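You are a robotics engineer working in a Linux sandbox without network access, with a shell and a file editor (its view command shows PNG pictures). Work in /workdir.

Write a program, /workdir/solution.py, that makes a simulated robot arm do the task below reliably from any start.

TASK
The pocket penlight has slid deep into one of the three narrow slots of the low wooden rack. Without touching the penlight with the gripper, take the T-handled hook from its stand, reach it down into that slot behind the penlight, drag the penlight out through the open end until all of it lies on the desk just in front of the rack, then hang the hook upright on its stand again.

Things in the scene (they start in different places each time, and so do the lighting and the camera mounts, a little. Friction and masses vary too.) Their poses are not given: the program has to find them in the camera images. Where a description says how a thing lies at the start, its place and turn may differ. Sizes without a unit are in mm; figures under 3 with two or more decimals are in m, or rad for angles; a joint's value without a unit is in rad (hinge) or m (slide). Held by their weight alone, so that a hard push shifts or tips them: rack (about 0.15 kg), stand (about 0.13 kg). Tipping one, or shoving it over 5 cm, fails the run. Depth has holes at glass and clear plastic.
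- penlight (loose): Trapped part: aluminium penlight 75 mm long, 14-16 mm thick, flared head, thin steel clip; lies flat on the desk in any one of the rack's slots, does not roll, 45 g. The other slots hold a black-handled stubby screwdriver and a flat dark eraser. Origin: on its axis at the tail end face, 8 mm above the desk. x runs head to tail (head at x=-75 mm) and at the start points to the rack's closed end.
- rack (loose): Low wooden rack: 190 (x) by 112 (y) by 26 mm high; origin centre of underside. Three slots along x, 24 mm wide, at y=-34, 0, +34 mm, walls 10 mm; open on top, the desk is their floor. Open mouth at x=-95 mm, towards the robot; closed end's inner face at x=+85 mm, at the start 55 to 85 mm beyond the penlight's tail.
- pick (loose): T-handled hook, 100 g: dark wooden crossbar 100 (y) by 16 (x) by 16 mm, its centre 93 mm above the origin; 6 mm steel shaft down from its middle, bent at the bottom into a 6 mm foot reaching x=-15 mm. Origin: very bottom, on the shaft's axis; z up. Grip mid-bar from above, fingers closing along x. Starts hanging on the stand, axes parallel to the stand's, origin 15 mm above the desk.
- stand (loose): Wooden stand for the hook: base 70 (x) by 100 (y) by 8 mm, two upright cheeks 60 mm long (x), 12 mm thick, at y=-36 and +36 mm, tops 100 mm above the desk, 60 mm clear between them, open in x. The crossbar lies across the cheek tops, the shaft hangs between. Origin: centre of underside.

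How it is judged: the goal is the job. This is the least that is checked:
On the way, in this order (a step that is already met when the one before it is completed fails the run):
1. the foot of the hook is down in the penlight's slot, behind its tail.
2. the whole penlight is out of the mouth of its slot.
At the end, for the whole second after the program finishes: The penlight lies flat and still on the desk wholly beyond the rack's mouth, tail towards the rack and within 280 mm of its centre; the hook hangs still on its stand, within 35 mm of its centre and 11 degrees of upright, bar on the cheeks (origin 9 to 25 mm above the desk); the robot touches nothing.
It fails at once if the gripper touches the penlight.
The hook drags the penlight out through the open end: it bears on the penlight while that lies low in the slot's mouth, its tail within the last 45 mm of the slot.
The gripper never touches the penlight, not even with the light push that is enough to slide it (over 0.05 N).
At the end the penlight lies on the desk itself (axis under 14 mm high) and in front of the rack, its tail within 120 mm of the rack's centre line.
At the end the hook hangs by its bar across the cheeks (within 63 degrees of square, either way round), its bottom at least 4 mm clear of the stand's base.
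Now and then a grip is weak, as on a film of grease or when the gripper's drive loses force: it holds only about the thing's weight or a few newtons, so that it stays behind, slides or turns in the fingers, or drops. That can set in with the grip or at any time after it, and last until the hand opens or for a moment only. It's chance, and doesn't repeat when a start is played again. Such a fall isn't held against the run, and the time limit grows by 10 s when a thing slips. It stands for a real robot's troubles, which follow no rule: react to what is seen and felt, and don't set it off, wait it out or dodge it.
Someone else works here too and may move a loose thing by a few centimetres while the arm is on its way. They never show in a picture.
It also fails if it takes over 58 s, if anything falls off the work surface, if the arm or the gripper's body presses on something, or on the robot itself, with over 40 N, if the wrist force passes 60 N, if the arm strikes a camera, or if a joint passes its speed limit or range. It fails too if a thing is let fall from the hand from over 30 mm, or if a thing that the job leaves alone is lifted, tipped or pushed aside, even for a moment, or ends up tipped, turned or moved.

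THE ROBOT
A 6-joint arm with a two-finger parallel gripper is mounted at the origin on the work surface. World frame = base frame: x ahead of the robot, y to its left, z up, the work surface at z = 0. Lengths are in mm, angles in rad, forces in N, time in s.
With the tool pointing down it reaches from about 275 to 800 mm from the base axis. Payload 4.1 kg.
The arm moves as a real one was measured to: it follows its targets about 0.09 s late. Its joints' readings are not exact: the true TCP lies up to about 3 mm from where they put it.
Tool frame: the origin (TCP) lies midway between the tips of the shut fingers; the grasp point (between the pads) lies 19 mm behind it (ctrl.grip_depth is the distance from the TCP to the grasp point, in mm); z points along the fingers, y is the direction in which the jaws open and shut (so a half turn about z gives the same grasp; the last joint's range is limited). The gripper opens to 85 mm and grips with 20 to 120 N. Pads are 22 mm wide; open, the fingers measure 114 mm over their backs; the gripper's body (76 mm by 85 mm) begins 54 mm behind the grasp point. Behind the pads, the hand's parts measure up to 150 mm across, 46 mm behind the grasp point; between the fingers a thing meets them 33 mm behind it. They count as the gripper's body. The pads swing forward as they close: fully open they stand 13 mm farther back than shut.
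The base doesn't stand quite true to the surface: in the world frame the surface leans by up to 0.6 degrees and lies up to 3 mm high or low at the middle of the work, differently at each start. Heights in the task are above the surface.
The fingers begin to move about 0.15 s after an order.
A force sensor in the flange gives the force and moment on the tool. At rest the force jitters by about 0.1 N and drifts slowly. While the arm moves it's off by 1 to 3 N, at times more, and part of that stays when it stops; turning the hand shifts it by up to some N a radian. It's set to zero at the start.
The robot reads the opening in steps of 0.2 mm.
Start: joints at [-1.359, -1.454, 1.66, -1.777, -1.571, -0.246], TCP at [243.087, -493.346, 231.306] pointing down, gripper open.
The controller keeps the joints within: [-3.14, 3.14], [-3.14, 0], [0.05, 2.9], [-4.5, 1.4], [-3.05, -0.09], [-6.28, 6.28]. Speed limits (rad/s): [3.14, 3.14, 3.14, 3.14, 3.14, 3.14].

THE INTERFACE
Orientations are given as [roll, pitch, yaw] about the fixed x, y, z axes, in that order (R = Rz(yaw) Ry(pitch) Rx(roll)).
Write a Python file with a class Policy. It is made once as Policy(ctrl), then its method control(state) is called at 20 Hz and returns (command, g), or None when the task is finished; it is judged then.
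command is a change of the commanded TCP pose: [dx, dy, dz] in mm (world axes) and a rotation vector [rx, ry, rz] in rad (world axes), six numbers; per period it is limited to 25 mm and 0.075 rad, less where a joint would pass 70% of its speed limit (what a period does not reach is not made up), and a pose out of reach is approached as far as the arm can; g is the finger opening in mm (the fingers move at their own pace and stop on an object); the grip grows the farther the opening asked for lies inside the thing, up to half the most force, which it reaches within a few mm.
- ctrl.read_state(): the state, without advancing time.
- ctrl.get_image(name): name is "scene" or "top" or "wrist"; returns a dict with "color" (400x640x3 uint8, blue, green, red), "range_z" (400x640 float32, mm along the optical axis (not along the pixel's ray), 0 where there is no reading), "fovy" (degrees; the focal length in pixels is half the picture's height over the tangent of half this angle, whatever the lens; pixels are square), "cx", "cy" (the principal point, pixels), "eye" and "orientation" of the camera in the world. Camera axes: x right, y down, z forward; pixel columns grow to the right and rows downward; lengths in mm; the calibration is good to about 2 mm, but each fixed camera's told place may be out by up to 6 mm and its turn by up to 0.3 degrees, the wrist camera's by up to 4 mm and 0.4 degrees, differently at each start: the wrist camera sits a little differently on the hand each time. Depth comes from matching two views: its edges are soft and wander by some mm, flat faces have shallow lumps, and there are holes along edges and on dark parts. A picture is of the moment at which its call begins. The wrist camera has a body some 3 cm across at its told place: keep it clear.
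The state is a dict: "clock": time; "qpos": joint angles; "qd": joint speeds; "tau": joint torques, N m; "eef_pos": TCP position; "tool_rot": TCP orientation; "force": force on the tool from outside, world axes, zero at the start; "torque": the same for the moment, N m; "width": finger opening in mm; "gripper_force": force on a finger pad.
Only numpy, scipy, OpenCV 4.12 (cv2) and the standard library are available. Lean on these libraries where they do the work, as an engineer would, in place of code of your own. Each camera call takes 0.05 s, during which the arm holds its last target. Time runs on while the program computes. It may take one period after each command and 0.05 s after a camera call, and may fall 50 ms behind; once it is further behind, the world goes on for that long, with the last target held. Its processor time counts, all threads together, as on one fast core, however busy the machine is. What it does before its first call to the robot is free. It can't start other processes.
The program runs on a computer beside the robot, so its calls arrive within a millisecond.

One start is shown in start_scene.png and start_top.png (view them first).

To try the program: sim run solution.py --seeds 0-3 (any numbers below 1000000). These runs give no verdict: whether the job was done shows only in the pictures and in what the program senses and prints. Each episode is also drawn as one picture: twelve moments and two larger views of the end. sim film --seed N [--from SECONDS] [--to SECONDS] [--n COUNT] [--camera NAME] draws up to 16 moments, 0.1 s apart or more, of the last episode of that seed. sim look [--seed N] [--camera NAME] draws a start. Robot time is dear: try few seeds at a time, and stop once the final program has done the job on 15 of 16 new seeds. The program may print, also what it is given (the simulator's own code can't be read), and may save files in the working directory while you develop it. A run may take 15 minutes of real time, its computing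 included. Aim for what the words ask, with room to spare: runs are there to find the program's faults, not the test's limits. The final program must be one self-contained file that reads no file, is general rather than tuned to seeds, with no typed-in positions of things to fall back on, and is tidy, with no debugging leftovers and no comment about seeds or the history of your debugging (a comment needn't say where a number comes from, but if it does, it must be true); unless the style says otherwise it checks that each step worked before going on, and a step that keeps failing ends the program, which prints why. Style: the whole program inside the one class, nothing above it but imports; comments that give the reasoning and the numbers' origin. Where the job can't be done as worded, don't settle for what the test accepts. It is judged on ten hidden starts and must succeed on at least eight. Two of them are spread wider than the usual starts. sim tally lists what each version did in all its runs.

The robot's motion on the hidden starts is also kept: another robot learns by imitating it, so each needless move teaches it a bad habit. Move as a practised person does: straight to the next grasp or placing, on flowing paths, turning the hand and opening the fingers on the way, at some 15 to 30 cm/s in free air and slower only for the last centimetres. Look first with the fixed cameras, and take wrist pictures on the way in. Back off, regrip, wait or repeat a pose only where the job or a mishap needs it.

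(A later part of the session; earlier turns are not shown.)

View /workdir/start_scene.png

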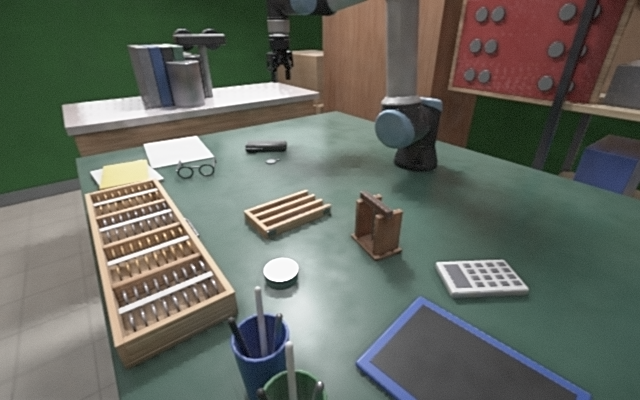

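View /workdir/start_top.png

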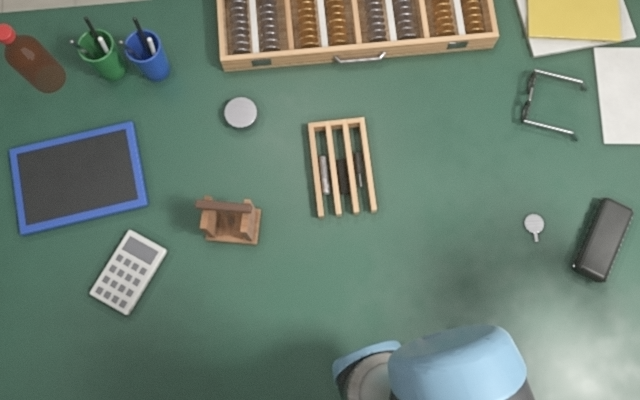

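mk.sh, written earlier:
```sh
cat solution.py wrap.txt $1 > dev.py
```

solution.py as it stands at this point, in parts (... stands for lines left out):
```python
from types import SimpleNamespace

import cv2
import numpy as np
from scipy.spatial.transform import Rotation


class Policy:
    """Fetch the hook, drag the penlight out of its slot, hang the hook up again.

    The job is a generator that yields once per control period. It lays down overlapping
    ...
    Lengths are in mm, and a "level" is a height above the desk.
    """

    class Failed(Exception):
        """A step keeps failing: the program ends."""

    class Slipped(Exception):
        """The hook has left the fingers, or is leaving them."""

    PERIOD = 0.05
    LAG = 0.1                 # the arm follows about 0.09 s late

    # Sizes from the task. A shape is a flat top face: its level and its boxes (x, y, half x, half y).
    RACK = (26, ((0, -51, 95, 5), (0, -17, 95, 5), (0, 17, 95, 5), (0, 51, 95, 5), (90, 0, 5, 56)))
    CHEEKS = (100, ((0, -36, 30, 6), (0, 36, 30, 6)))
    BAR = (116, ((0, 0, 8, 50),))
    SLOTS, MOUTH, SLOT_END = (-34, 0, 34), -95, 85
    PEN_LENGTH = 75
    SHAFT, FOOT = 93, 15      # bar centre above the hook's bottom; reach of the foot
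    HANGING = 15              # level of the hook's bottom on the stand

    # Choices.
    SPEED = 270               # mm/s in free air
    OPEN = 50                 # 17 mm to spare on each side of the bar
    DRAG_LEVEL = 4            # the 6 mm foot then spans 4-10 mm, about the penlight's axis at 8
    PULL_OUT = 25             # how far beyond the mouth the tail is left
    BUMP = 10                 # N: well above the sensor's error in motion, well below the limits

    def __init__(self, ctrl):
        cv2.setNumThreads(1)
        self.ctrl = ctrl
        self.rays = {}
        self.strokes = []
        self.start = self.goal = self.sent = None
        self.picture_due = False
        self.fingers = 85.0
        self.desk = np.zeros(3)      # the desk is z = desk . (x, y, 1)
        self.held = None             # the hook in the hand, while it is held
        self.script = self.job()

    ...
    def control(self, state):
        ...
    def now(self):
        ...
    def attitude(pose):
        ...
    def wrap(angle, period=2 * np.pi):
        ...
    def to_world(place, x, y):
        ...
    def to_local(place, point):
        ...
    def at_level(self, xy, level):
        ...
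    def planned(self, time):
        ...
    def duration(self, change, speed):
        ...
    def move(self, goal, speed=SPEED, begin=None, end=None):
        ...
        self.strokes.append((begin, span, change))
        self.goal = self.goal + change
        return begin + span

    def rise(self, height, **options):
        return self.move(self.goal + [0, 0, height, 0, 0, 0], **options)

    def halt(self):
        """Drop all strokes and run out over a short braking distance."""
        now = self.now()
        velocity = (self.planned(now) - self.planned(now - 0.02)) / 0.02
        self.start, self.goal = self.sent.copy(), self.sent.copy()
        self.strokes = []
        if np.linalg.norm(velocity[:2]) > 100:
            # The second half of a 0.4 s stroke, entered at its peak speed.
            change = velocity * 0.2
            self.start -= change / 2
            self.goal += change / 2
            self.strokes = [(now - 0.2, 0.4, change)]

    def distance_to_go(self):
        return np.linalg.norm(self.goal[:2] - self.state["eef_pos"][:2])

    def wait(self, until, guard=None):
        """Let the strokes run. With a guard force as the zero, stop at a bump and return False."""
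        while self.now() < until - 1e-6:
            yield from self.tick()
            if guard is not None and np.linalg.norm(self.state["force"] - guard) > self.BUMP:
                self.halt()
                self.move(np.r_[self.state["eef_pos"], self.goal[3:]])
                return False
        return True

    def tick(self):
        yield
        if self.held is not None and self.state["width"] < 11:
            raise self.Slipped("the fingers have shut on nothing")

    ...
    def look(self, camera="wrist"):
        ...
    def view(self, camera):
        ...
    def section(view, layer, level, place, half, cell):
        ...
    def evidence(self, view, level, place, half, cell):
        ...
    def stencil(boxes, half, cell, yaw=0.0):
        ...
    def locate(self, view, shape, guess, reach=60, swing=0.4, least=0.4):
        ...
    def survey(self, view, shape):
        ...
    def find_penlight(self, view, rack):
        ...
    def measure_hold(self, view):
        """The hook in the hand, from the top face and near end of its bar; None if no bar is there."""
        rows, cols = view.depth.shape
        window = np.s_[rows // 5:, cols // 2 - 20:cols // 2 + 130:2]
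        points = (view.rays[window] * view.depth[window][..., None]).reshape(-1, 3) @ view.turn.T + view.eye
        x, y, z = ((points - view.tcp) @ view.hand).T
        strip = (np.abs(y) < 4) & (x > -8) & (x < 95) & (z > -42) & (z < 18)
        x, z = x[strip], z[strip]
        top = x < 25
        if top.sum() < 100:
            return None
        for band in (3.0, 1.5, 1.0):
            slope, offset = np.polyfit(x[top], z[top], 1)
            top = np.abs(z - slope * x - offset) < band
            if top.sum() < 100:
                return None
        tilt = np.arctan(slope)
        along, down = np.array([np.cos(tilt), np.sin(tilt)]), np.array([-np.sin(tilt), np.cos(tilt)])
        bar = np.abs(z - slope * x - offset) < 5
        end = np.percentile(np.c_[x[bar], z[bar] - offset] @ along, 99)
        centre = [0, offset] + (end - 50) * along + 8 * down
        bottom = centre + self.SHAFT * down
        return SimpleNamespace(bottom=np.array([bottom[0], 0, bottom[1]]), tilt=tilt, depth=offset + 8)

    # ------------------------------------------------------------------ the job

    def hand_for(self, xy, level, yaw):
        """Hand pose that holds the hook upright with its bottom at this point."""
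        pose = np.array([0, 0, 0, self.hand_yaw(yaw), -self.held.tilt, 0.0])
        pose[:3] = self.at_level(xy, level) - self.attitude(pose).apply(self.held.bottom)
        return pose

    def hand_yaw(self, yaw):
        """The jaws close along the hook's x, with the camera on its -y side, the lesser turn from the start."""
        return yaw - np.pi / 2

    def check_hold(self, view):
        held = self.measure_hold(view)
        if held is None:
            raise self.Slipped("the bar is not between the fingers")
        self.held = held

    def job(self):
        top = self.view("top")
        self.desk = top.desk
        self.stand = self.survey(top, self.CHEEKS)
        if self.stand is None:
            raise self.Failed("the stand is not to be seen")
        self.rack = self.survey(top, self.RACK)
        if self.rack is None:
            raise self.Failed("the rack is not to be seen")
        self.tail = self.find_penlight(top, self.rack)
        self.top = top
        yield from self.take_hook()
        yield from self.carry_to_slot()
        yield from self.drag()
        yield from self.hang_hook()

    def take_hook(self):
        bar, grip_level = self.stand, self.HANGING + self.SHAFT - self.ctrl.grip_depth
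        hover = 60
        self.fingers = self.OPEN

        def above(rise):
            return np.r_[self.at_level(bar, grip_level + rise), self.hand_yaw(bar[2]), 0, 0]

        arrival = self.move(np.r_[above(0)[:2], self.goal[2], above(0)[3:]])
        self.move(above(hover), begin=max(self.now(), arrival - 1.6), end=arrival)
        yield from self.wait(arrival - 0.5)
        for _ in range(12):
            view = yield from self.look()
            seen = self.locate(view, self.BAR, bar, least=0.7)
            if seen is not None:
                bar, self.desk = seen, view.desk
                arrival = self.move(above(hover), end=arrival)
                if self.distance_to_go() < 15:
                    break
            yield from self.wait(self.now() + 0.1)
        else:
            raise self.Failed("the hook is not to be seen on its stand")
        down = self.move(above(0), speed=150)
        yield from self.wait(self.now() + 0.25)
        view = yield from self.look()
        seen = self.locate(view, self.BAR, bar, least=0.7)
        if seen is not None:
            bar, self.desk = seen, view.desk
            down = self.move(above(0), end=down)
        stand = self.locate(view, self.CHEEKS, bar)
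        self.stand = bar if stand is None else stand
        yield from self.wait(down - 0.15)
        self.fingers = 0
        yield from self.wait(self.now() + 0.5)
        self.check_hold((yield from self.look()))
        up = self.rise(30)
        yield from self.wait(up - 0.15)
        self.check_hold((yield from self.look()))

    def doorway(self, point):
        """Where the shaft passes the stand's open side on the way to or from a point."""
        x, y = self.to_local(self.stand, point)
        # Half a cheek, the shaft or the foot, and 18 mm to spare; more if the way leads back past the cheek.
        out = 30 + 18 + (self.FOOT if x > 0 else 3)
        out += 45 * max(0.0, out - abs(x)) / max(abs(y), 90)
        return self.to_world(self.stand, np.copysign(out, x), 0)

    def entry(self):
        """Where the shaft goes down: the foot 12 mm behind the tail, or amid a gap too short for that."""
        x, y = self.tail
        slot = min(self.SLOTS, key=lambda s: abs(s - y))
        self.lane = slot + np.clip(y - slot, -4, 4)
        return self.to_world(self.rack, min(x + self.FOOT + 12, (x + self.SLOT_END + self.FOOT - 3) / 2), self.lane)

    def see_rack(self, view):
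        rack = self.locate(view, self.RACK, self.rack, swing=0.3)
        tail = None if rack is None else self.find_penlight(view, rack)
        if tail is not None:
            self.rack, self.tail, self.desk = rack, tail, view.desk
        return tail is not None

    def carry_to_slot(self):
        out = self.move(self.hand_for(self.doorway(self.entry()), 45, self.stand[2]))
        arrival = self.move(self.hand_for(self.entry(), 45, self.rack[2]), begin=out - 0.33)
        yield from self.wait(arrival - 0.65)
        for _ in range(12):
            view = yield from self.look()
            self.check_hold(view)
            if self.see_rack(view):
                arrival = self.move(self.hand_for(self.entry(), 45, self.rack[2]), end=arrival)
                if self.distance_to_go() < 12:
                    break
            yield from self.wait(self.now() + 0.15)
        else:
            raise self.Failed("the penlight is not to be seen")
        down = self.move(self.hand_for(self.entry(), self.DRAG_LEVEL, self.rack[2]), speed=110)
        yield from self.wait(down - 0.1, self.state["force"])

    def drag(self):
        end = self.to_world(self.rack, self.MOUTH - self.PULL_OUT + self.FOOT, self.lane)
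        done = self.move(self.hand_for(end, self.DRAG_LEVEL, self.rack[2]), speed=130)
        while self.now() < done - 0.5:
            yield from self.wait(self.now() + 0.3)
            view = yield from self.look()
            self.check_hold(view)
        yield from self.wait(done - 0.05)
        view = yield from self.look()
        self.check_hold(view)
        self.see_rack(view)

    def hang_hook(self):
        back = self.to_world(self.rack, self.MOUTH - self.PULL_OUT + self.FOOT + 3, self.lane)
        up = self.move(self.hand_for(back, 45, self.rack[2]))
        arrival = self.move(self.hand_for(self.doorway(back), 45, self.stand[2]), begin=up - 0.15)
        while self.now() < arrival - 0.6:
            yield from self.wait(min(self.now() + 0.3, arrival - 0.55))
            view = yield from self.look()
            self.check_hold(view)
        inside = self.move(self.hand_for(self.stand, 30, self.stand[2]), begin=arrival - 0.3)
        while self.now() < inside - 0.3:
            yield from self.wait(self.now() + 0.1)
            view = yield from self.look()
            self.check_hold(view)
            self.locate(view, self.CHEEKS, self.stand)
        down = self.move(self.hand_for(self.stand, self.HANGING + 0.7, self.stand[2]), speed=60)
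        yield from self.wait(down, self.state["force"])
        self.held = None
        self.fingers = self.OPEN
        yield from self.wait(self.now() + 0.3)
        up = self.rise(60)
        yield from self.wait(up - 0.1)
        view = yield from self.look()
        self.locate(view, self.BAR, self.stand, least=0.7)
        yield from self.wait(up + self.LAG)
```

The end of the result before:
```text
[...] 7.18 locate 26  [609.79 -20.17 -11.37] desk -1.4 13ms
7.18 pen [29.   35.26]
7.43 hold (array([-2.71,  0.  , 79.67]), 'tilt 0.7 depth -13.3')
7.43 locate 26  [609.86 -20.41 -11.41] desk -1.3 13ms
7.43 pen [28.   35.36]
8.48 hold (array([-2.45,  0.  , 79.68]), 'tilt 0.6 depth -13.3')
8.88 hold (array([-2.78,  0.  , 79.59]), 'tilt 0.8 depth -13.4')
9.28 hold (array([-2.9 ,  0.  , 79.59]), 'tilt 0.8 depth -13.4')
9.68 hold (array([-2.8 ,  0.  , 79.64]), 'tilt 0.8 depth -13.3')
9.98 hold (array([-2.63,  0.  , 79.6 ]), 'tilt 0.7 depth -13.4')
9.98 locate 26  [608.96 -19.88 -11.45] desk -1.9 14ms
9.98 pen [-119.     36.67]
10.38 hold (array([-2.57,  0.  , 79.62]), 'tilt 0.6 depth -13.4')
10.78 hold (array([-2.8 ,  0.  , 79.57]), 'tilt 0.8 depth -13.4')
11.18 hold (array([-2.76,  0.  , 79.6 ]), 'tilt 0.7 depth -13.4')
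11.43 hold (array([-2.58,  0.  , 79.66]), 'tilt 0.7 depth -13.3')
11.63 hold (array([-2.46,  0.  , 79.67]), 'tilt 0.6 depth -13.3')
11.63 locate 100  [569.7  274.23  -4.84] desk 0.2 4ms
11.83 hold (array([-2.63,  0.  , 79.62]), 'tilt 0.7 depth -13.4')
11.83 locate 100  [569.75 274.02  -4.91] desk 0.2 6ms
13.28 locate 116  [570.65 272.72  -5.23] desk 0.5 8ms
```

```bash
cd /workdir; cat > lg.py <<'E'
import sys,pickle,numpy as np
np.set_printoptions(suppress=True,precision=1,linewidth=200)
log,ims=pickle.load(open('rec/r%03d.pkl'%int(sys.argv[1]),'rb'));a,b=map(float,sys.argv[2:4])
for st,c,g,h in log:
    if a<=st['clock']<=b:print('%.2f'%st['clock'],st['eef_pos'],c[:3],np.degrees(c[3:]),st['force'],'w %.1f f %.1f g %.0f'%(st['width'],st['gripper_force'],g),h)
E
python3 lg.py 3 4.4 6.2
```

View /workdir/pics/film_17_0.png

```text
4.43 [565.1 275.9 109.7] [565.1 275.8  95.2] [-94.8   0.    0. ] [-0.8 -0.5 -0.1] w 50.0 f 0.0 g 50 False
4.48 [565.  275.9 103.3] [565.1 275.8  92.1] [-94.8   0.    0. ] [-0.7 -0.5 -0.2] w 50.0 f 0.0 g 50 False
4.53 [564.9 275.8  98.1] [565.1 275.8  90.4] [-94.8   0.    0. ] [-1.4 -0.7  0.5] w 50.0 f 0.0 g 0 False
4.58 [564.9 275.7  94.1] [565.1 275.7  89.7] [-94.8   0.    0. ] [-0.5 -0.4  0.1] w 50.0 f 0.0 g 0 False
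4.63 [565.  275.7  91.6] [565.1 275.7  89.6] [-94.8   0.    0. ] [-0.2 -0.8 -0.2] w 50.0 f 0.0 g 0 False
4.68 [565.  275.7  90.2] [565.1 275.7  89.6] [-94.8   0.    0. ] [-0.4 -1.4  0.1] w 50.0 f 0.0 g 0 False
4.73 [565.  275.7  89.7] [565.1 275.7  89.6] [-94.8   0.    0. ] [ 0.2 -0.9  0.4] w 44.0 f 0.0 g 0 False
4.78 [565.  275.7  89.6] [565.1 275.7  89.6] [-94.8   0.    0. ] [ 0.1 -0.9  0.1] w 36.7 f 0.0 g 0 False
4.83 [565.  275.7  89.6] [565.1 275.7  89.6] [-94.8   0.    0. ] [ 0.3 -0.9  0.3] w 29.2 f 0.0 g 0 False
4.88 [565.1 275.7  89.6] [565.1 275.7  89.6] [-94.8   0.    0. ] [ 0.2 -1.   0.2] w 21.8 f 0.0 g 0 False
4.93 [565.1 275.7  89.7] [565.1 275.7  89.6] [-94.8   0.    0. ] [-0.9 -1.2  4.5] w 15.1 f 60.7 g 0 False
4.98 [565.2 275.8  89.8] [565.1 275.7  89.6] [-94.8   0.    0. ] [ 0.  -1.1  1. ] w 15.1 f 58.8 g 0 False
5.03 [565.2 275.7  89.8] [565.1 275.7  89.6] [-94.8   0.    0. ] [-0.4 -0.9  1.2] w 15.1 f 58.8 g 0 False
5.08 [565.2 275.7  89.8] [565.1 275.7  89.9] [-94.8   0.    0. ] [ 0.  -1.1  1.4] w 15.1 f 58.8 g 0 True
5.18 [565.1 275.7  89.8] [565.1 275.7  91.8] [-94.8   0.    0. ] [-0.1 -1.1 -0.9] w 15.5 f 30.4 g 0 True
5.23 [565.  275.7  89.9] [565.1 275.7  96.1] [-94.8   0.    0. ] [-0.2 -0.9 -1.2] w 15.8 f 10.5 g 0 True
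5.28 [564.9 275.7  91. ] [565.1 275.7 102.4] [-94.8   0.    0. ] [-0.4 -0.9 -1.4] w 15.8 f 8.9 g 0 True
5.33 [564.8 275.6  94. ] [565.1 275.7 109.2] [-94.8   0.    0. ] [-0.5 -0.9 -2.2] w 15.8 f 8.1 g 0 True
5.38 [564.8 275.6  98.9] [565.1 275.7 114.9] [-94.8   0.    0. ] [-1.  -0.6 -2.8] w 14.8 f 63.4 g 0 True
5.43 [564.9 275.7 105.1] [565.1 275.7 119.2] [-94.8   0.    0. ] [-0.8 -0.3 -0.8] w 14.8 f 63.4 g 0 True
5.48 [565.1 275.7 111.2] [565.3 275.7 119.7] [-94.8  -0.    0. ] [-0.9 -0.3 -0.7] w 14.8 f 63.4 g 0 True
5.58 [565.3 275.8 118.7] [566.6 275.5 119.8] [-94.8  -0.    0. ] [-1.2 -0.2  0.2] w 14.8 f 63.4 g 0 True
5.63 [565.4 275.7 119.5] [569.9 275.1 120. ] [-94.8  -0.    0. ] [-1.2 -0.8 -0.8] w 14.8 f 63.4 g 0 True
5.68 [566.2 275.6 119.7] [575.7 274.3 120.5] [-94.8  -0.1   0. ] [-1.3 -1.1 -1.1] w 14.8 f 63.4 g 0 True
5.73 [568.5 275.3 119.9] [583.7 273.3 121.1] [-94.8  -0.2   0. ] [-1.5 -1.3 -0.8] w 14.8 f 63.4 g 0 True
5.78 [572.9 274.8 120.2] [593.4 272.  121.8] [-94.9  -0.3   0. ] [-2.1 -0.2 -0.1] w 14.8 f 63.4 g 0 True
5.83 [579.6 273.9 120.8] [603.6 270.7 122.6] [-94.9  -0.4   0. ] [-1.7 -0.5 -0.8] w 14.8 f 63.4 g 0 True
5.88 [588.2 272.8 121.5] [613.4 269.1 123.4] [-95.   -0.5   0. ] [-1.  -1.5 -1.1] w 14.8 f 63.4 g 0 True
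5.93 [597.8 271.5 122.3] [621.8 267.1 124. ] [-95.   -0.6   0. ] [-1.3 -1.8 -1.5] w 14.8 f 63.4 g 0 True
5.98 [607.7 270.  123. ] [628.  264.3 124.4] [-95.1  -0.6   0. ] [-0.1 -0.8 -1.2] w 14.8 f 63.4 g 0 True
6.03 [616.6 268.1 123.6] [632.  260.5 124.7] [-95.2  -0.7   0. ] [-0.2  0.1 -0.4] w 14.8 f 63.5 g 0 True
6.08 [623.9 265.7 124. ] [634.3 255.3 124.7] [-95.3  -0.7   0. ] [ 0.1  0.1 -1. ] w 14.8 f 63.5 g 0 True
6.13 [629.1 262.4 124.4] [635.6 248.6 124.7] [-95.5  -0.7   0. ] [ 0.3 -0.4 -0.9] w 14.8 f 63.5 g 0 True
6.18 [632.5 257.9 124.5] [636.9 240.1 124.6] [-95.7  -0.7   0. ] [-0.   0.9 -1.2] w 14.8 f 63.5 g 0 True
```

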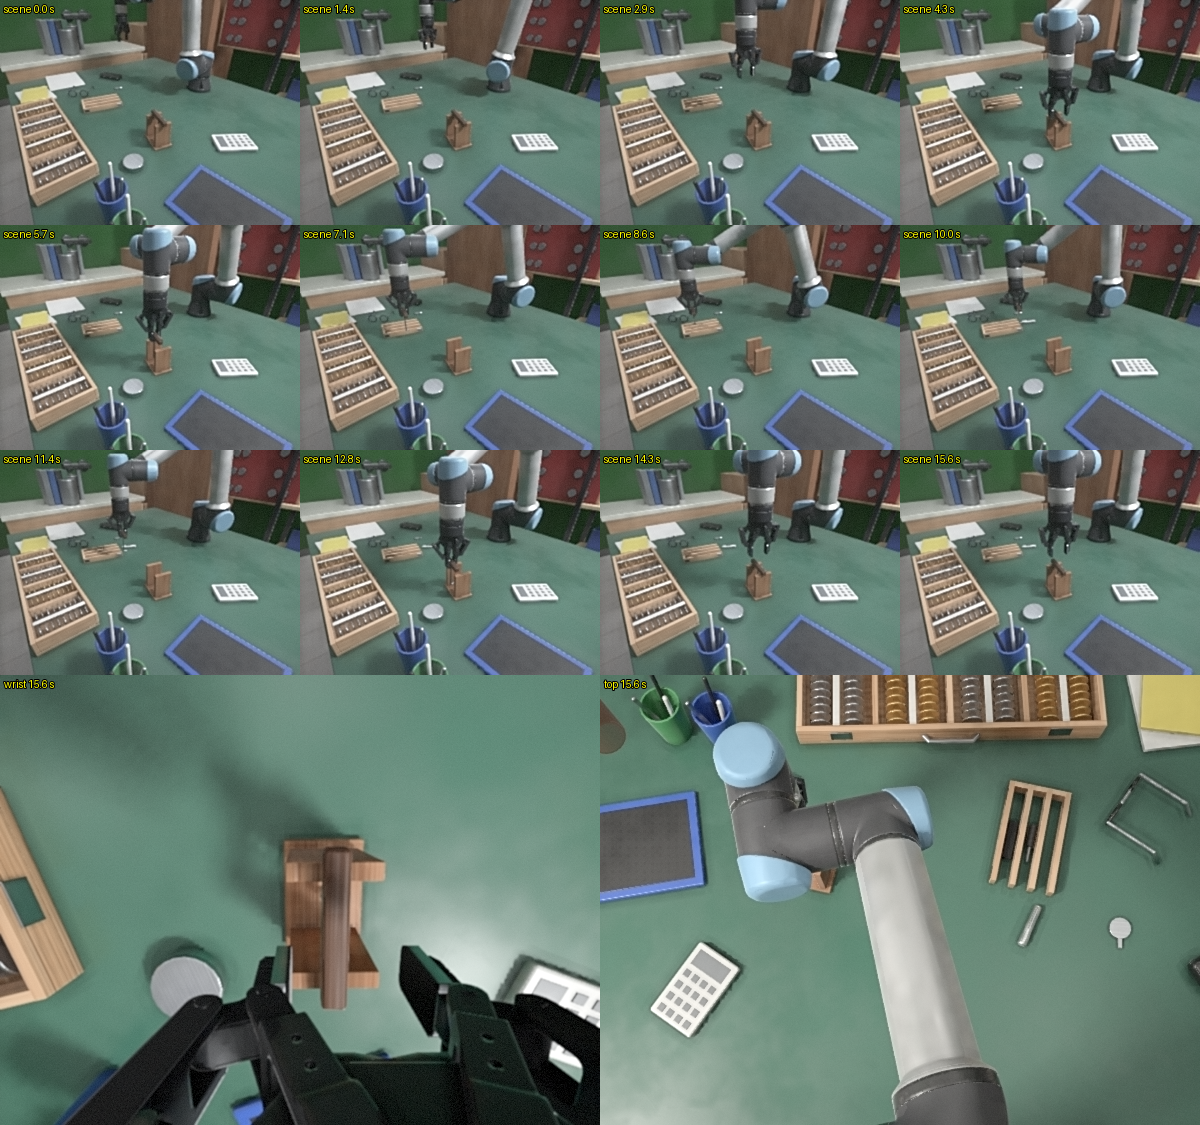

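```bash
cd /workdir; cat > ed.py <<'E'
s=open('solution.py').read()
head=s[:s.index('    # ------------------------------------------------------------------ the job')]
def rep(a,b):
    global head
    assert head.count(a)==1,a
    head=head.replace(a,b)
rep('from scipy.spatial.transform import Rotation','from scipy.optimize import least_squares\nfrom scipy.spatial import cKDTree\nfrom scipy.spatial.transform import Rotation')
rep('"""The hook has left the fingers, or is leaving them."""','"""The hook has left the fingers."""')
rep('''    DRAG_LEVEL = 4 ''','''    HOVER = 60                # above the grasp, from where the wrist camera sees the whole bar
    CARRY_LEVEL = 45          # of the hook's bottom: 19 mm over the rack, yet not far to fall
    DRAG_LEVEL = 4 ''')
rep('''well below the limits
''','''well below the limits
    FIRM = 30                 # N on a pad: half of what a full squeeze gives
''')
rep('''        self.held = None             # the hook in the hand, while it is held
''','''        self.stand = self.rack = None
        self.tail = None             # the penlight's tail in the rack's frame
        self.held = None             # the hook's bottom, tilt and depth in the hand
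        self.gripped = 0.0           # thickness of what the fingers should be holding
''')
rep('''                self.halt()
                self.move(np.r_[self.state["eef_pos"], self.goal[3:]])
                return False''','''                self.stop_at(np.r_[self.state["eef_pos"], self.sent[3:]])
                return False''')
rep('def wait(self, until, guard=None):','def wait(self, until, guard=None, bump=BUMP):')
rep('guard) > self.BUMP:','guard) > bump:')
rep('''        self.start, self.goal = self.sent.copy(), self.sent.copy()
        self.strokes = []
        if np''','''        self.stop_at(self.sent)
        if np''')
rep('''    def halt(self):''','''    def stop_at(self, pose):
        self.start, self.goal, self.strokes = pose.copy(), pose.copy(), []

    def halt(self):''')
rep('''        if self.held is not None and self.state["width"] < 11:
            raise self.Slipped("the fingers have shut on nothing")''','''        if self.state["width"] < 0.5 * self.gripped:
            raise self.Slipped

    def pause(self, seconds):
        yield from self.wait(self.now() + seconds)''')
rep('''        end = np.percentile(np.c_[x[bar], z[bar] - offset] @ along, 99)
''','''        # The last hundredth of the points, dropped against strays, covers about 1 mm.
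        end = np.percentile(np.c_[x[bar], z[bar] - offset] @ along, 99) + 1
''')
rep('''        bottom = centre + self.SHAFT * down
''','''        bottom = centre + self.SHAFT * down
        if abs(centre[0]) > 30:
            return None
''')
tail='''    # ------------------------------------------------------------------ the job

    def job(self):
        self.first_look = top = self.view("top")
        self.desk = top.desk
        self.stand, self.rack = self.survey(top, self.CHEEKS), self.survey(top, self.RACK)
        if self.stand is None or self.rack is None:
            scene = self.view("scene")
            self.stand = self.survey(scene, self.CHEEKS) if self.stand is None else self.stand
            self.rack = self.survey(scene, self.RACK) if self.rack is None else self.rack
        if self.stand is None or self.rack is None:
            raise self.Failed("neither fixed camera shows both the stand and the rack")
        self.tail = self.find_penlight(top, self.rack)

        hanging = True
        for _ in range(5):
            try:
                if not hanging:
                    bar = yield from self.rescue_hook()
                    if self.penlight_out() and self.hangs_well(bar):
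                        return
                yield from self.take_hook()
                if not self.penlight_out():
                    yield from self.fetch_penlight()
                    yield from self.carry_to_stand()
                bar = yield from self.hang_hook(self.stand)
                if self.hangs_well(bar):
                    return
                hanging = bar is not None
            except self.Slipped:
                print("The hook slipped out of the fingers.")
                self.halt()
                hanging = False
        raise self.Failed("the hook keeps ending up off its stand")

    def penlight_out(self):
        return self.tail is not None and self.tail[0] < self.MOUTH - 12

    def hangs_well(self, bar):
        """Both ends of the bar lie on the cheeks, well inside the 35 mm allowed."""
        return (bar is not None and np.all(np.abs(self.to_local(self.stand, bar)) < (20, 12))
                and abs(self.wrap(bar[2] - self.stand[2], np.pi)) < 0.4)

    def hand_over(self, place, level):
        """Pointing down, jaws closing along the place's x. Of the two such turns, the nearer to the start's."""
        return np.r_[self.at_level(place, level), place[2] - np.pi / 2, 0.0, 0.0]

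    def hand_for(self, xy, level, yaw):
        """Hand pose that holds the hook upright with its bottom at this point."""
        pose = self.hand_over((xy[0], xy[1], yaw), level)
        pose[4] = -self.held.tilt
        pose[:3] -= self.attitude(pose).apply(self.held.bottom)
        return pose

    def watch(self):
        """A wrist picture, which also tells whether the hook has slid or turned in the fingers."""
        view = yield from self.look()
        self.held = self.measure_hold(view) or self.held
        return view

    def feels_weak(self):
        return self.state["gripper_force"] < self.FIRM

    def close_on(self, thickness):
        """Squeeze fully, and return once the fingers have had their 0.15 s to start and have stopped."""
        self.fingers, width = 0.0, np.inf
        yield from self.pause(0.2)
        while width - self.state["width"] > 1.0:
            width = self.state["width"]
            yield
        self.gripped = thickness

    def let_go(self, opening):
        self.fingers, self.gripped, self.held = opening, 0.0, None
        yield from self.pause(0.25)       # 0.15 s to start, and the pads are some mm clear

    def see_stand(self, view):
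        stand = self.locate(view, self.CHEEKS, self.stand)
        # A fixed camera may be out by 10 mm, so it only counts when it shows more than that.
        if stand is not None and (not view.fixed or np.linalg.norm((stand - self.stand)[:2]) > 10):
            self.stand = stand
        return stand is not None

    def see_rack(self, view):
        """Update the rack and the penlight; True if the penlight was seen."""
        rack = self.locate(view, self.RACK, self.rack, swing=0.3)
        if rack is None:
            return False
        self.rack, self.desk = rack, view.desk
        tail = self.find_penlight(view, rack)
        self.tail = self.tail if tail is None else tail
        return tail is not None

    def reach_for_bar(self):
        """Bring the open fingers round the middle of the hanging bar, steering by wrist pictures."""
        bar, level = self.stand, self.HANGING + self.SHAFT - self.ctrl.grip_depth
        self.fingers = self.OPEN
        hover = self.hand_over(bar, level + self.HOVER)
        arrival = self.now()
        if np.linalg.norm((hover - self.goal)[:2]) > 200:     # stay high for most of a long way
            arrival = self.move(np.r_[hover[:2], self.goal[2], hover[3:]])
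        arrival = self.move(hover, begin=max(self.now(), arrival - 1.6), end=arrival)
        yield from self.wait(arrival - 0.5)

        down = None
        for attempt in range(14):
            view = yield from self.look("scene" if attempt % 5 == 4 and down is None else "wrist")
            whole = None if view.fixed else self.locate(view, self.BAR, bar, swing=0.6, least=0.75)
            seen = whole if whole is not None else self.locate(view, self.BAR, bar, swing=0.6)
            shift = 0.0 if seen is None else np.linalg.norm((seen - bar)[:2])
            if whole is not None or shift > 10:
                bar = seen
            if whole is not None:
                self.desk = view.desk
                self.see_stand(view)
            if down is not None and shift <= 10:
                return bar, self.move(self.hand_over(bar, level), end=down)
            arrival, down = self.move(self.hand_over(bar, level + self.HOVER), end=arrival), None
            if whole is not None and self.distance_to_go() < 25:
                down = self.move(self.hand_over(bar, level), speed=150)
            yield from self.pause(0.1 if down is None else 0.25)
        raise self.Failed("the hook is not to be seen on its stand")

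    def take_hook(self):
        """Grip the bar and lift it; if the hook lags behind or the grip feels weak, put it back and grip anew."""
        for _ in range(4):
            bar, down = yield from self.reach_for_bar()
            # The fingers take 0.15 s to start and as long to get near, so the order goes out early.
            if not (yield from self.wait(down - 0.15, self.state["force"])):
                continue
            yield from self.close_on(16)
            gripped = self.held = self.measure_hold(self.view("wrist"))
            if gripped is None or abs(self.state["width"] - 16) > 4:
                yield from self.let_go(self.OPEN)
                continue
            if not self.feels_weak():
                up = self.rise(self.CARRY_LEVEL - self.HANGING)
                yield from self.wait(up - 0.15)
                yield from self.watch()
                if self.held.depth - gripped.depth < 3 and not self.feels_weak():
                    return
                self.halt()
                yield from self.pause(self.LAG)
                yield from self.watch()
            print("Weak grip on the stand: gripping anew.")
            yield from self.wait(self.move(self.hand_for(bar, self.HANGING + 1, bar[2])), self.state["force"])
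            yield from self.let_go(self.OPEN)
        raise self.Failed("no firm grip on the hook in four tries")

    def doorway(self, point):
        """Where the shaft passes the stand's open side, on the way to or from a point."""
        x, y = self.to_local(self.stand, point)
        # Half a cheek, the foot and 15 mm to spare; more if the way slants back past the cheek.
        out = 30 + self.FOOT + 15
        out += 45 * max(0.0, out - abs(x)) / max(abs(y), 90)
        return self.to_world(self.stand, np.copysign(out, x), 0)

    def entry(self):
        """Where the shaft goes down, in the rack's frame: in line with the tail, the foot 12 mm behind it."""
        x, y = (15, 0) if self.tail is None else self.tail      # not seen yet: make for the middle slot
        if x > self.MOUTH - 3:
            slot = min(self.SLOTS, key=lambda centre: abs(centre - y))
            y = slot + np.clip(y - slot, -4, 4)                 # leaves the shaft 5 mm from a wall
        return np.array([min(x + self.FOOT + 12, (x + self.SLOT_END + self.FOOT - 3) / 2), y])

    def hand_at_rack(self, spot, level):
        return self.hand_for(self.to_world(self.rack, *spot), level, self.rack[2])

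    def fetch_penlight(self):
        door = self.doorway(self.to_world(self.rack, *self.entry()))
        # The long stroke may begin 0.33 s early: by the doorway it has covered less than the cheeks' 30 mm.
        begin = self.move(self.hand_for(door, self.CARRY_LEVEL, self.stand[2])) - 0.33
        for _ in range(3):
            spot = yield from self.carry_to_slot(begin)
            if spot is not None:
                yield from self.drag(spot)
            # Lift clear, easing 3 mm back from the tail so that the foot does not flick it.
            bottom = self.goal[:3] + self.attitude(self.goal).apply(self.held.bottom)
            spot = self.to_local(self.rack, bottom) + (3, 0)
            begin = self.move(self.hand_at_rack(spot, self.CARRY_LEVEL)) - 0.15
            yield from self.wait(begin)
            if self.penlight_out():
                return
            print("The penlight is not out: trying again.")
        yield from self.carry_to_stand()
        yield from self.hang_hook(self.stand)
        raise self.Failed("the penlight would not come out in three tries")

    def carry_to_slot(self, begin):
        """Bring the foot down behind the tail; returns that spot, or None if it met something."""
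        arrival = self.move(self.hand_at_rack(self.entry(), self.CARRY_LEVEL), begin=max(begin, self.now()))
        yield from self.wait(arrival - 0.65)
        for _ in range(12):
            seen = self.see_rack((yield from self.watch()))
            spot = self.entry()
            arrival = self.move(self.hand_at_rack(spot, self.CARRY_LEVEL), end=arrival)
            # The foot needs 0.3 s to sink to the walls' tops, and by then the hand has arrived.
            if seen and self.distance_to_go() < 20 and arrival - self.now() < 0.3:
                if self.penlight_out():
                    return None
                down = self.move(self.hand_at_rack(spot, self.DRAG_LEVEL), speed=120)
                clear = yield from self.wait(down - 0.12, self.state["force"])
                return spot if clear else None
            yield from self.pause(0.1)
        yield from self.carry_to_stand()
        yield from self.hang_hook(self.stand)
        raise self.Failed("the penlight is not to be seen in the rack")

    def drag(self, spot):
        """Pull along the slot, watching that the penlight comes along, the rack stays and the grip holds."""
        rack, depth, regrips = self.rack, self.held.depth, 0
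        end = np.array([self.MOUTH - self.PULL_OUT + self.FOOT, spot[1]])
        done = self.move(self.hand_at_rack(end, self.DRAG_LEVEL), speed=140)
        for _ in range(20):
            left = done - self.now()
            if not (yield from self.wait(done - 0.05 if left < 0.6 else self.now() + 0.3, self.state["force"])):
                return
            view = yield from self.watch()
            seen = self.see_rack(view)
            shaft = self.to_local(self.rack, view.tcp + view.hand @ self.held.bottom)
            if (self.held.depth - depth > 2 or self.feels_weak()) and regrips < 2:
                yield from self.regrip_standing(26 + 8 * regrips)
                depth, regrips = self.held.depth, regrips + 1
                done = self.move(self.hand_at_rack(end, self.DRAG_LEVEL), speed=140)
            elif (seen and self.tail[0] > shaft[0] + 10) or np.linalg.norm((self.rack - rack)[:2]) > 10:
                self.halt()
                return
            elif left < 0.6:
                if not seen or self.penlight_out() or end[0] < self.MOUTH - 40:
                    return
                end[0] -= self.tail[0] - (self.MOUTH - self.PULL_OUT)
                done = self.move(self.hand_at_rack(end, self.DRAG_LEVEL), speed=140)

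    def regrip_standing(self, opening):
        """With the foot on the desk, open and shut the fingers faster than the hook can topple."""
        print("Weak grip in the slot: gripping anew.")
        self.halt()
        yield from self.pause(2 * self.LAG)
        view = yield from self.watch()
        bottom = view.tcp + view.hand @ self.held.bottom
        yield from self.wait(self.move(self.hand_for(bottom, 0.5, self.rack[2])), self.state["force"], 4)
        self.fingers = opening
        yield from self.pause((opening - 16) / 140)      # the fingers move at about 140 mm/s
        yield from self.close_on(16)
        yield from self.pause(0.1)
        view = yield from self.watch()
        bottom = view.tcp + view.hand @ self.held.bottom
        yield from self.wait(self.move(self.hand_for(bottom, self.DRAG_LEVEL, self.rack[2])) - 0.1)

    def carry_to_stand(self):
        """Carry the hook in through the stand's open side. The hand hides the stand from the wrist
        camera until it is near, so the scene camera looks first whether it has been moved."""
        origin, level = self.goal[:2].copy(), self.CARRY_LEVEL

        def doorway():
            return self.hand_for(self.doorway(origin), level, self.stand[2])

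        arrival = self.move(doorway())
        for lead in (1.2, 0.8):
            if self.now() < arrival - lead + 0.2:
                yield from self.wait(arrival - lead)
                self.see_stand((yield from self.look("scene")))
                arrival = self.move(doorway(), end=arrival)
        yield from self.wait(arrival - 0.45)
        self.see_stand((yield from self.watch()))
        arrival = self.move(doorway(), end=arrival)
        yield from self.wait(arrival - 0.35)
        inside = self.now()
        for _ in range(10):
            inside = self.move(self.hand_for(self.stand, self.HANGING + 14, self.stand[2]), end=inside)
            yield from self.pause(0.15)
            view = yield from self.watch()
            if self.see_stand(view):
                self.desk = view.desk
                if inside - self.now() < 0.3 and self.distance_to_go() < 45:
                    self.move(self.hand_for(self.stand, self.HANGING + 14, self.stand[2]), end=inside)
                    return
        raise self.Failed("the stand is not to be seen")

    def hang_hook(self, place):
        """Lay the bar on the cheeks, let go and rise; returns the bar's place as seen from above."""
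        down = self.move(self.hand_for(place, self.HANGING + 1, place[2]), speed=50)
        # The order to open goes out as the stroke ends; the fingers' delay covers the arm's.
        yield from self.wait(down, self.state["force"])
        yield from self.let_go(self.OPEN)
        level = self.HANGING + self.SHAFT - self.ctrl.grip_depth + self.HOVER
        up = self.move(self.hand_over(place, level))
        yield from self.wait(up - 0.1)
        view = yield from self.look()
        self.see_stand(view)
        yield from self.wait(up + self.LAG)
        return self.locate(view, self.BAR, self.stand, swing=0.6, least=0.6)

    # ------------------------------------------------------------------ a fallen hook

    def rescue_hook(self):
        """Find a hook that has left the fingers and get it back on the stand; returns its bar's place."""
        self.fingers, self.gripped, self.held = self.OPEN, 0.0, None
        spot = self.goal[:2].copy()
        for _ in range(4):
            bar, hook, view = yield from self.search_hook(spot)
            if bar is not None:
                return bar
            kind, turn, tcp, opening = self.choose_grasp(view, hook)
            spot = hook.centre[:2]
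            if not (yield from self.pick_up(turn, tcp, opening, 6 if kind == "shaft" else 16)):
                continue
            # The hand's pose in the hook's frame (origin at the bar's centre) stays as it is from here on.
            grasp = hook.turn.inv() * turn, hook.turn.inv().apply(self.state["eef_pos"] - hook.centre)
            yield from self.wait(self.rise(max(0.0, self.at_level(spot, 190)[2] - self.goal[2])) - 0.3)
            if kind == "arm":
                spot = self.free_spot(view, spot)
                # Flat, with the bar away from the robot: the best lie for a grasp on the shaft.
                flat = Rotation.from_euler("y", np.pi / 2)
                turns = flat, flat * Rotation.from_euler("z", np.pi)
                yield from self.put_down(grasp, turns, self.at_level(spot + (40, 0), 8 + 8), opening)
            else:
                # Held by the shaft, the hook hangs 10 mm towards the hand, whose knuckles must clear the cheeks.
                spot = self.to_world(self.stand, 10 if kind == "shaft" else 0, 0)
                turns = [Rotation.from_euler("z", self.stand[2] + half) for half in (0, np.pi)]
                # Let go 5 mm high: the hook's pose in the hand is known only as well as the camera's mount.
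                centre = self.at_level(spot, self.HANGING + self.SHAFT + 5)
                yield from self.put_down(grasp, turns, centre, 18 if kind == "shaft" else opening)
        raise self.Failed("the fallen hook could not be put back on its stand")

    def search_hook(self, spot):
        """Look down from above a spot, then from beside it: (bar on the stand, hook lying elsewhere, picture)."""
        spots = [spot + offset for offset in ((0, 0), (0, 130), (0, -130))]
        for _ in range(6):
            if not spots:
                break
            spot = spots.pop(0)
            # The camera sits 67 mm along the hand's x; 250 mm up it has about 280 mm in view past the fingers.
            pose = self.hand_over((spot[0], spot[1] + 67, 0.0), 250)
            up = self.rise(pose[2] - self.goal[2])
            low = self.state["eef_pos"][2] < 140
            arrival = self.move(pose, begin=self.now() + (0.4 if low else 0.0), end=up)
            yield from self.wait(arrival + self.LAG)
            view = self.view("wrist")
            self.desk = view.desk
            self.see_stand(view)
            yield
            self.see_rack(view)
            bar = self.locate(view, self.BAR, self.stand, swing=1.2, least=0.6)
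            if bar is not None:
                return bar, None, view
            hook = self.find_hook(view)
            if hook is not None and np.linalg.norm(hook.centre[:2] - spot) < 110:
                return None, hook, view
            if hook is not None:
                spots.insert(0, hook.centre[:2])
        raise self.Failed("the fallen hook is not to be seen")

    @staticmethod
    def cloud(view, mask):
        return (view.rays[mask] * view.depth[mask][:, None]) @ view.turn.T + view.eye

    def find_hook(self, view):
        """The centre of the bar and the turn of a hook lying anyhow, from its brown bar and its shaft."""
        raised = (view.level > 2.5) & (view.level < 135)
        points, level = self.cloud(view, raised), view.level[raised]
        x, y = self.to_local(self.rack, points.T)
        known = (np.abs(x) < 99) & (np.abs(y) < 60) & (level < 29)
        x, y = np.abs(self.to_local(self.stand, points.T))
        known |= ((x < 39) & (y < 54) & (level < 12)) | ((x < 34) & (np.abs(y - 36) < 10) & (level < 103))
        blue, green, red = view.colour[raised].astype(float).T
        brown = (red > 1.1 * green) & (red > 1.15 * blue)
        mask = np.zeros(raised.shape, np.uint8)
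        mask[raised] = brown & ~known
        count, labels, stats, _ = cv2.connectedComponentsWithStats(
            cv2.morphologyEx(cv2.morphologyEx(mask, cv2.MORPH_CLOSE, np.ones((3, 3))), cv2.MORPH_OPEN, np.ones((3, 3))))

        for label in 1 + np.argsort(-stats[1:, cv2.CC_STAT_AREA])[:6]:
            bar = points[(labels[raised] == label) & ~known]
            if len(bar) < 150:
                break
            axes = np.linalg.svd(bar - bar.mean(axis=0), full_matrices=False)[2]
            low, high = np.percentile(bar @ axes.T, [1, 99], axis=0)
            if not (75 < high[0] - low[0] < 112 and high[1] - low[1] < 30):
                continue
            along, centre = axes[0], (low + high) / 2 @ axes
            centre += 5 * (centre - view.eye) / np.linalg.norm(centre - view.eye)   # only the near faces are seen

            # The shaft is the spoke from the bar's middle that has points along most of its length.
            near = points[~known & (np.abs((points - centre) @ along) < 12)]
            radial = (near - centre) @ axes[1:].T
            angles = np.arange(0, 2 * np.pi, 0.04)
            spokes = np.c_[np.cos(angles), np.sin(angles)]
            out, off = radial @ spokes.T, np.abs(radial @ (spokes[:, ::-1] * (1, -1)).T)
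            on = (out > 16) & (out < self.SHAFT - 6) & (off < 4.5)
            support = [len(np.unique(out[on[:, k], k] // 4)) + 1e-3 * on[:, k].sum() for k in range(len(angles))]
            best = int(np.argmax(support))
            up = -spokes[best] @ axes[1:]
            if support[best] < 3:
                continue
            turn = Rotation.from_matrix(np.c_[np.cross(along, up), along, up])
            bar, shaft = bar[::max(1, len(bar) // 400)], near[on[:, best]]

            def misfit(p):
                inverse = (Rotation.from_rotvec(p[3:]) * turn).inv()
                box = np.abs(inverse.apply(bar - centre - p[:3])) - (8, 50, 8)
                rod = inverse.apply(shaft - centre - p[:3])
                return np.r_[box.max(axis=1), np.hypot(rod[:, 0], rod[:, 1]) - 3]

            fit = least_squares(misfit, np.zeros(6), loss="soft_l1", x_scale=[1, 1, 1, .02, .02, .02], max_nfev=20)
            if np.median(np.abs(fit.fun)) < 1.5:
                return SimpleNamespace(centre=centre + fit.x[:3], turn=Rotation.from_rotvec(fit.x[3:]) * turn)
        return None

    def pose_of(self, turn, tcp):
        """As a hand pose, with the yaw within half a turn of the usual one, which the last joint allows."""
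        roll, pitch, yaw = turn.as_euler("xyz")
        return np.r_[tcp, self.wrap(yaw + np.pi / 2) - np.pi / 2, pitch, self.wrap(roll - np.pi)]

    def grasps(self):
        """Grasps in the hook's frame: (kind, cost, approach, closing axis, TCP from the bar's centre, opening)."""
        x, y, z = np.eye(3)
        for lean in (0.0, -0.35, 0.35, -0.55, 0.55):
            # The usual grasp, for a hook that stands on an end of its bar or leans on something.
            approach = -np.cos(lean) * z + np.sin(lean) * y
            yield "bar", abs(lean), approach, x, 12 * approach, 40
        for side in (x, -x):
            # A flat hook is taken by the shaft, with the hand leaning over the bar, so that the quarter
            # turn that rights the hook leaves the hand pointing downwards still.
            for lean in (0.7, 0.5):
                for reach in (6, 0):
                    approach = -np.cos(lean) * side - np.sin(lean) * z
                    yield "shaft", 1.7 - lean - reach / 60, approach, y, -38 * z + reach * approach, 30
            # Failing those, an arm of the bar will do to move the hook to open desk.
            for offset in (24, -24, 38, -38):
                yield "arm", 3 + abs(offset) / 100, -side, z, offset * y - 4 * side, 36

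    def choose_grasp(self, view, hook):
        """The best grasp that the arm can reach with the hand clear of all else that is seen."""
        points = self.cloud(view, (view.level > 5) & (view.level < 170))[::2]
        local = hook.turn.inv().apply(points - hook.centre)
        own = (np.abs(local) < (13, 55, 13)).all(axis=1) | (
            (np.abs(local + (0, 0, 50)) < (22, 8, 50)).all(axis=1))
        points = points[~own & (np.linalg.norm(local, axis=1) < 280)]
        options = []
        for kind, cost, approach, closing, offset, opening in self.grasps():
            for jaw in (closing, -closing):
                turn = hook.turn * Rotation.from_matrix(np.c_[np.cross(jaw, approach), jaw, approach])
                tcp, axes = hook.centre + hook.turn.apply(offset), turn.as_matrix()
                tilt = np.arccos(-axes[2, 2])
                wrist = np.linalg.norm((tcp - 270 * axes[:, 2])[:2])      # the wrist is about 270 mm behind the TCP
                lowest = tcp[2] - 11 * abs(axes[2, 0]) - (opening / 2 + 7) * abs(axes[2, 1]) - self.at_level(tcp, 0)[2]
                if tilt > 0.9 or not 290 < wrist < 780 or lowest < -3:
                    continue
                x, y, z = ((points - tcp) @ axes).T
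                # Fingers, knuckles, body and camera, each with some mm to spare and swept back along the approach.
                hits = (((np.abs(x) < 14) & (np.abs(y) < opening / 2 + 17) & (z < 2))
                        | ((np.abs(x) < 24) & (np.abs(y) < 75) & (z < -38))
                        | ((np.abs(x) < 48) & (np.abs(y) < 55) & (z < -66))
                        | ((np.hypot(x - 67, y + 21) < 35) & (z < -110)))
                if hits.sum() <= 2:
                    swing = abs(self.pose_of(turn, tcp)[3] - self.goal[3])
                    options.append((cost + 1.5 * max(0.0, tilt - 0.7) + 0.05 * swing, kind, turn, tcp, opening))
        if not options:
            raise self.Failed("the fallen hook lies where the fingers cannot get at it")
        return min(options, key=lambda option: option[0])[1:]

    def pick_up(self, turn, tcp, opening, thickness):
        """Come in along the fingers, feel for the desk over the last mm, and grip; False if that missed."""
        approach = turn.apply([0, 0, 1])
        self.fingers = opening
        before = self.pose_of(turn, tcp - 70 * approach)
        arrival = self.move(np.r_[before[:2], max(before[2], self.at_level(tcp, 170)[2]), before[3:]])
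        arrival = self.move(before, begin=max(self.now(), arrival - 0.4))
        arrival = self.move(self.pose_of(turn, tcp - 12 * approach), speed=120, begin=arrival - 0.3)
        yield from self.wait(arrival - 0.5)
        if (yield from self.wait(arrival + self.LAG, self.state["force"])):
            # 4 mm past the mark, which is as far as the camera's mount may be out.
            arrival = self.move(self.pose_of(turn, tcp + 4 * approach), speed=12)
            if not (yield from self.wait(arrival + self.LAG, self.state["force"], 3.5)):
                yield from self.wait(self.rise(1.5))      # the pads swing forward about 1 mm as they close
            yield from self.close_on(0)
            if abs(self.state["width"] - thickness) < 3 and not self.feels_weak():
                self.gripped = thickness
                return True
        yield from self.let_go(opening)
        yield from self.wait(self.move(before) - 0.2)
        return False

    def put_down(self, grasp, turns, centre, opening):
        """Lower the hook from above with its bar's centre at a point, let go and draw back along the fingers."""
        def awkwardness(turn):
            # Best is a hand that points down or back towards the robot, and then the least turning.
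            hand = turn * grasp[0]
            pointing = hand.apply([0, 0, 1])
            return (pointing[0] + 2 * pointing[2]) + 0.1 * abs(self.pose_of(hand, centre)[3] + np.pi / 2)

        turn = min(turns, key=awkwardness)
        pose = self.pose_of(turn * grasp[0], centre + turn.apply(grasp[1]))
        arrival = self.move(np.r_[pose[:2], max(pose[2] + 110, self.at_level(centre, 190)[2]), pose[3:]])
        arrival = self.move(pose + [0, 0, 15, 0, 0, 0], speed=170, begin=arrival - 0.25)
        yield from self.wait(arrival - 0.7)
        if (yield from self.wait(arrival - 0.1, self.state["force"])):
            yield from self.wait(self.move(pose, speed=25) + self.LAG, self.state["force"], 4)
        yield from self.let_go(opening)
        away = self.goal + np.r_[-70 * self.attitude(pose).apply([0, 0, 1]), 0, 0, 0]
        yield from self.wait(self.move(away) - 0.2)

    def free_spot(self, view, near):
        """Open desk within easy reach, out of the penlight's way."""
        things = [self.cloud(picture, (picture.level > 8) & (picture.level < 170))[::5, :2]
                  for picture in (self.first_look, view)]
        things.append([self.to_world(self.rack, x, y) for x in range(-220, -90, 20) for y in self.SLOTS])
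        spots = np.mgrid[330:640:20, -350:400:20].reshape(2, -1).T.astype(float)
        room = cKDTree(np.vstack(things)).query(spots)[0]
        return spots[np.argmax(np.minimum(room, 120) - 0.1 * np.linalg.norm(spots - near, axis=1))]
'''
open('solution.py','w').write(head+tail)
E
python3 ed.py; sed -i 's/s.held is not None))/s.gripped>0))/' wrap.txt
cat >> wrap.txt <<'E'
    def find_hook(s,v):
        r=super().find_hook(v); s.say('hook',None if r is None else (r.centre,r.turn.as_matrix().T.round(2).tolist())); return r
    def choose_grasp(s,v,h):
        r=super().choose_grasp(v,h); s.say('grasp',r[0],s.pose_of(r[1],r[2])); print('grasp',r[0],'%.1f'%s.now()); return r
E
sh mk.sh; sim run dev.py --seeds 4-7
```

```text
seed 4: ran (15.26 s, 0.11 s of it while the program computed)
  peaks (forces smoothed over 0.04 s; joint_speed as a share of its limit): {'wrist_N': 4.15, 'joint_speed': 0.33}
  printed:
    Stopped: the stand is not to be seen
    rec 7 t=14.0 min grip force 58 depth range -18.8 -18.6 | last pen ['9.66 pen [-118.     30.94]']
seed 5: ran (14.9 s, 0.2 s of it while the program computed)
  peaks (forces smoothed over 0.04 s; joint_speed as a share of its limit): {'wrist_N': 4.19, 'joint_speed': 0.34}
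  printed:
    Stopped: the stand is not to be seen
    rec 4 t=13.6 min grip force 58 depth range -19.2 -19.0 | last pen ['9.22 pen [-119.    -33.67]']
seed 6: ran (15.04 s, 0.09 s of it while the program computed)
  peaks (forces smoothed over 0.04 s; joint_speed as a share of its limit): {'wrist_N': 4.1, 'joint_speed': 0.29}
  printed:
    Stopped: the stand is not to be seen
    rec 6 t=13.7 min grip force 59 depth range -19.3 -19.1 | last pen ['9.59 pen [-119.     28.53]']
seed 7: ran (15.44 s, 0.14 s of it while the program computed)
  peaks (forces smoothed over 0.04 s; joint_speed as a share of its limit): {'wrist_N': 4.13, 'joint_speed': 0.3}
  printed:
    Stopped: the stand is not to be seen
    rec 5 t=14.1 min grip force 59 depth range -18.9 -18.8 | last pen ['9.69 pen [-117.     -2.77]']
seed 4 drawn, picture: /workdir/pics/film_21_4.png
seed 5 drawn, picture: /workdir/pics/film_21_5.png
seed 6 drawn, picture: /workdir/pics/film_21_6.png
seed 7 drawn, picture: /workdir/pics/film_21_7.png
4 run
```

```bash
cd /workdir; cat rec/r007.txt | head -60; grep -h "locate 100" rec/r00[456].txt | awk '$1>9&&$1<12'
```

```text
0.05 locate 100 top [490.79 300.91 -30.97] desk -3.5 84ms
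0.16 locate 26 top [569.14 -79.24 -12.05] desk -3.3 126ms
0.16 pen [29.5 35. ]
3.46 locate 116  None desk 0.0 16ms
3.46 locate 116  [502.03 299.16 -29.27] desk 0.2 13ms
3.66 locate 116  [502.38 299.76 -29.41] desk 0.0 12ms
3.66 locate 100  [493.77 303.15 -29.05] desk 0.0 10ms
4.01 locate 116  [502.16 299.17 -29.14] desk -0.2 12ms
4.01 locate 100  [493.79 303.38 -28.73] desk -0.1 10ms
4.81 hold (array([-0.72,  0.  , 74.29]), 'tilt 0.2 depth -18.7')
5.21 hold (array([-0.87,  0.  , 74.29]), 'tilt 0.3 depth -18.7')
6.81 hold (array([-0.74,  0.  , 74.32]), 'tilt 0.3 depth -18.7')
6.81 locate 26  [575.82 -78.91 -11.42] desk -0.3 23ms
6.81 pen [30.   36.54]
7.01 hold (array([-0.77,  0.  , 74.31]), 'tilt 0.2 depth -18.7')
7.01 locate 26  [575.46 -79.36 -11.35] desk -0.2 24ms
7.01 pen [29.   32.91]
7.21 hold (array([-0.73,  0.  , 74.36]), 'tilt 0.2 depth -18.6')
7.21 locate 26  [575.48 -79.86 -11.37] desk -0.1 24ms
7.21 pen [29.   36.42]
8.21 hold (array([-0.68,  0.  , 74.34]), 'tilt 0.2 depth -18.7')
8.21 locate 26  [575.31 -79.93 -11.29] desk -0.1 25ms
8.21 pen [28.   35.81]
8.61 hold (array([-0.65,  0.  , 74.28]), 'tilt 0.2 depth -18.7')
8.61 locate 26  [574.85 -79.43 -11.44] desk -0.1 20ms
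8.61 pen [-10.    35.56]
9.01 hold (array([-0.64,  0.  , 74.31]), 'tilt 0.2 depth -18.7')
9.01 locate 26  [574.54 -78.92 -11.49] desk -0.0 18ms
9.01 pen [-66.   33.2]
9.66 hold (array([-1.  ,  0.  , 74.23]), 'tilt 0.4 depth -18.8')
9.66 locate 26  [574.21 -78.32 -11.39] desk 0.2 17ms
9.66 pen [-118.     30.94]
10.71 locate 100 top [500.27 311.83 -30.04] desk 6.4 12ms
11.11 locate 100 top [500.16 312.69 -29.71] desk 6.3 12ms
11.46 hold (array([-0.7 ,  0.  , 74.31]), 'tilt 0.2 depth -18.7')
11.46 locate 100  [494.34 301.97 -29.08] desk 0.1 11ms
11.71 hold (array([-0.71,  0.  , 74.33]), 'tilt 0.2 depth -18.7')
11.71 locate 100  [494.2  302.7  -28.88] desk -0.0 7ms
11.96 hold (array([-0.62,  0.  , 74.33]), 'tilt 0.1 depth -18.7')
11.96 locate 100  None desk 0.0 7ms
12.21 hold (array([-0.7 ,  0.  , 74.31]), 'tilt 0.2 depth -18.7')
12.21 locate 100  None desk 0.0 7ms
12.46 hold (array([-0.86,  0.  , 74.29]), 'tilt 0.3 depth -18.7')
12.46 locate 100  None desk 0.0 7ms
12.71 hold (array([-0.84,  0.  , 74.27]), 'tilt 0.3 depth -18.7')
12.71 locate 100  None desk 0.0 8ms
12.96 hold (array([-0.63,  0.  , 74.33]), 'tilt 0.2 depth -18.7')
12.96 locate 100  None desk 0.0 12ms
13.21 hold (array([-0.74,  0.  , 74.33]), 'tilt 0.2 depth -18.7')
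13.21 locate 100  None desk 0.0 11ms
13.46 hold (array([-0.67,  0.  , 74.33]), 'tilt 0.2 depth -18.7')
13.46 locate 100  None desk 0.0 14ms
13.71 hold (array([-1.09,  0.  , 74.24]), 'tilt 0.4 depth -18.8')
13.71 locate 100  None desk 0.0 11ms
13.96 hold (array([-0.73,  0.  , 74.29]), 'tilt 0.2 depth -18.7')
13.96 locate 100  None desk 0.0 10ms
10.28 locate 100 top [451.25 264.69 -18.57] desk 1.9 12ms
10.68 locate 100 top [452.66 263.95 -17.74] desk 1.9 16ms
11.03 locate 100  [442.06 256.51 -18.9 ] desk -1.0 12ms
11.28 locate 100  [442.29 256.8  -19.14] desk -1.0 12ms
11.53 locate 100  None desk 0.0 11ms
11.78 locate 100  None desk 0.0 10ms
10.84 locate 100 top [460.85 325.84  -0.98] desk 2.7 12ms
11.24 locate 100 top [460.88 325.6   -0.68] desk 2.8 12ms
11.59 locate 100  [460.22 318.64  -0.9 ] desk 4.9 8ms
11.84 locate 100  [460.28 319.21  -1.1 ] desk 4.6 10ms
10.49 locate 100 top [382.24 324.29  41.62] desk 4.6 14ms
10.89 locate 100 top [381.94 323.21  42.91] desk 4.6 16ms
11.24 locate 100  [369.91 318.43  44.8 ] desk 6.4 13ms
11.49 locate 100  [370.37 319.33  44.38] desk 6.2 13ms
11.74 locate 100  None desk 0.0 10ms
11.99 locate 100  None desk 0.0 13ms
```

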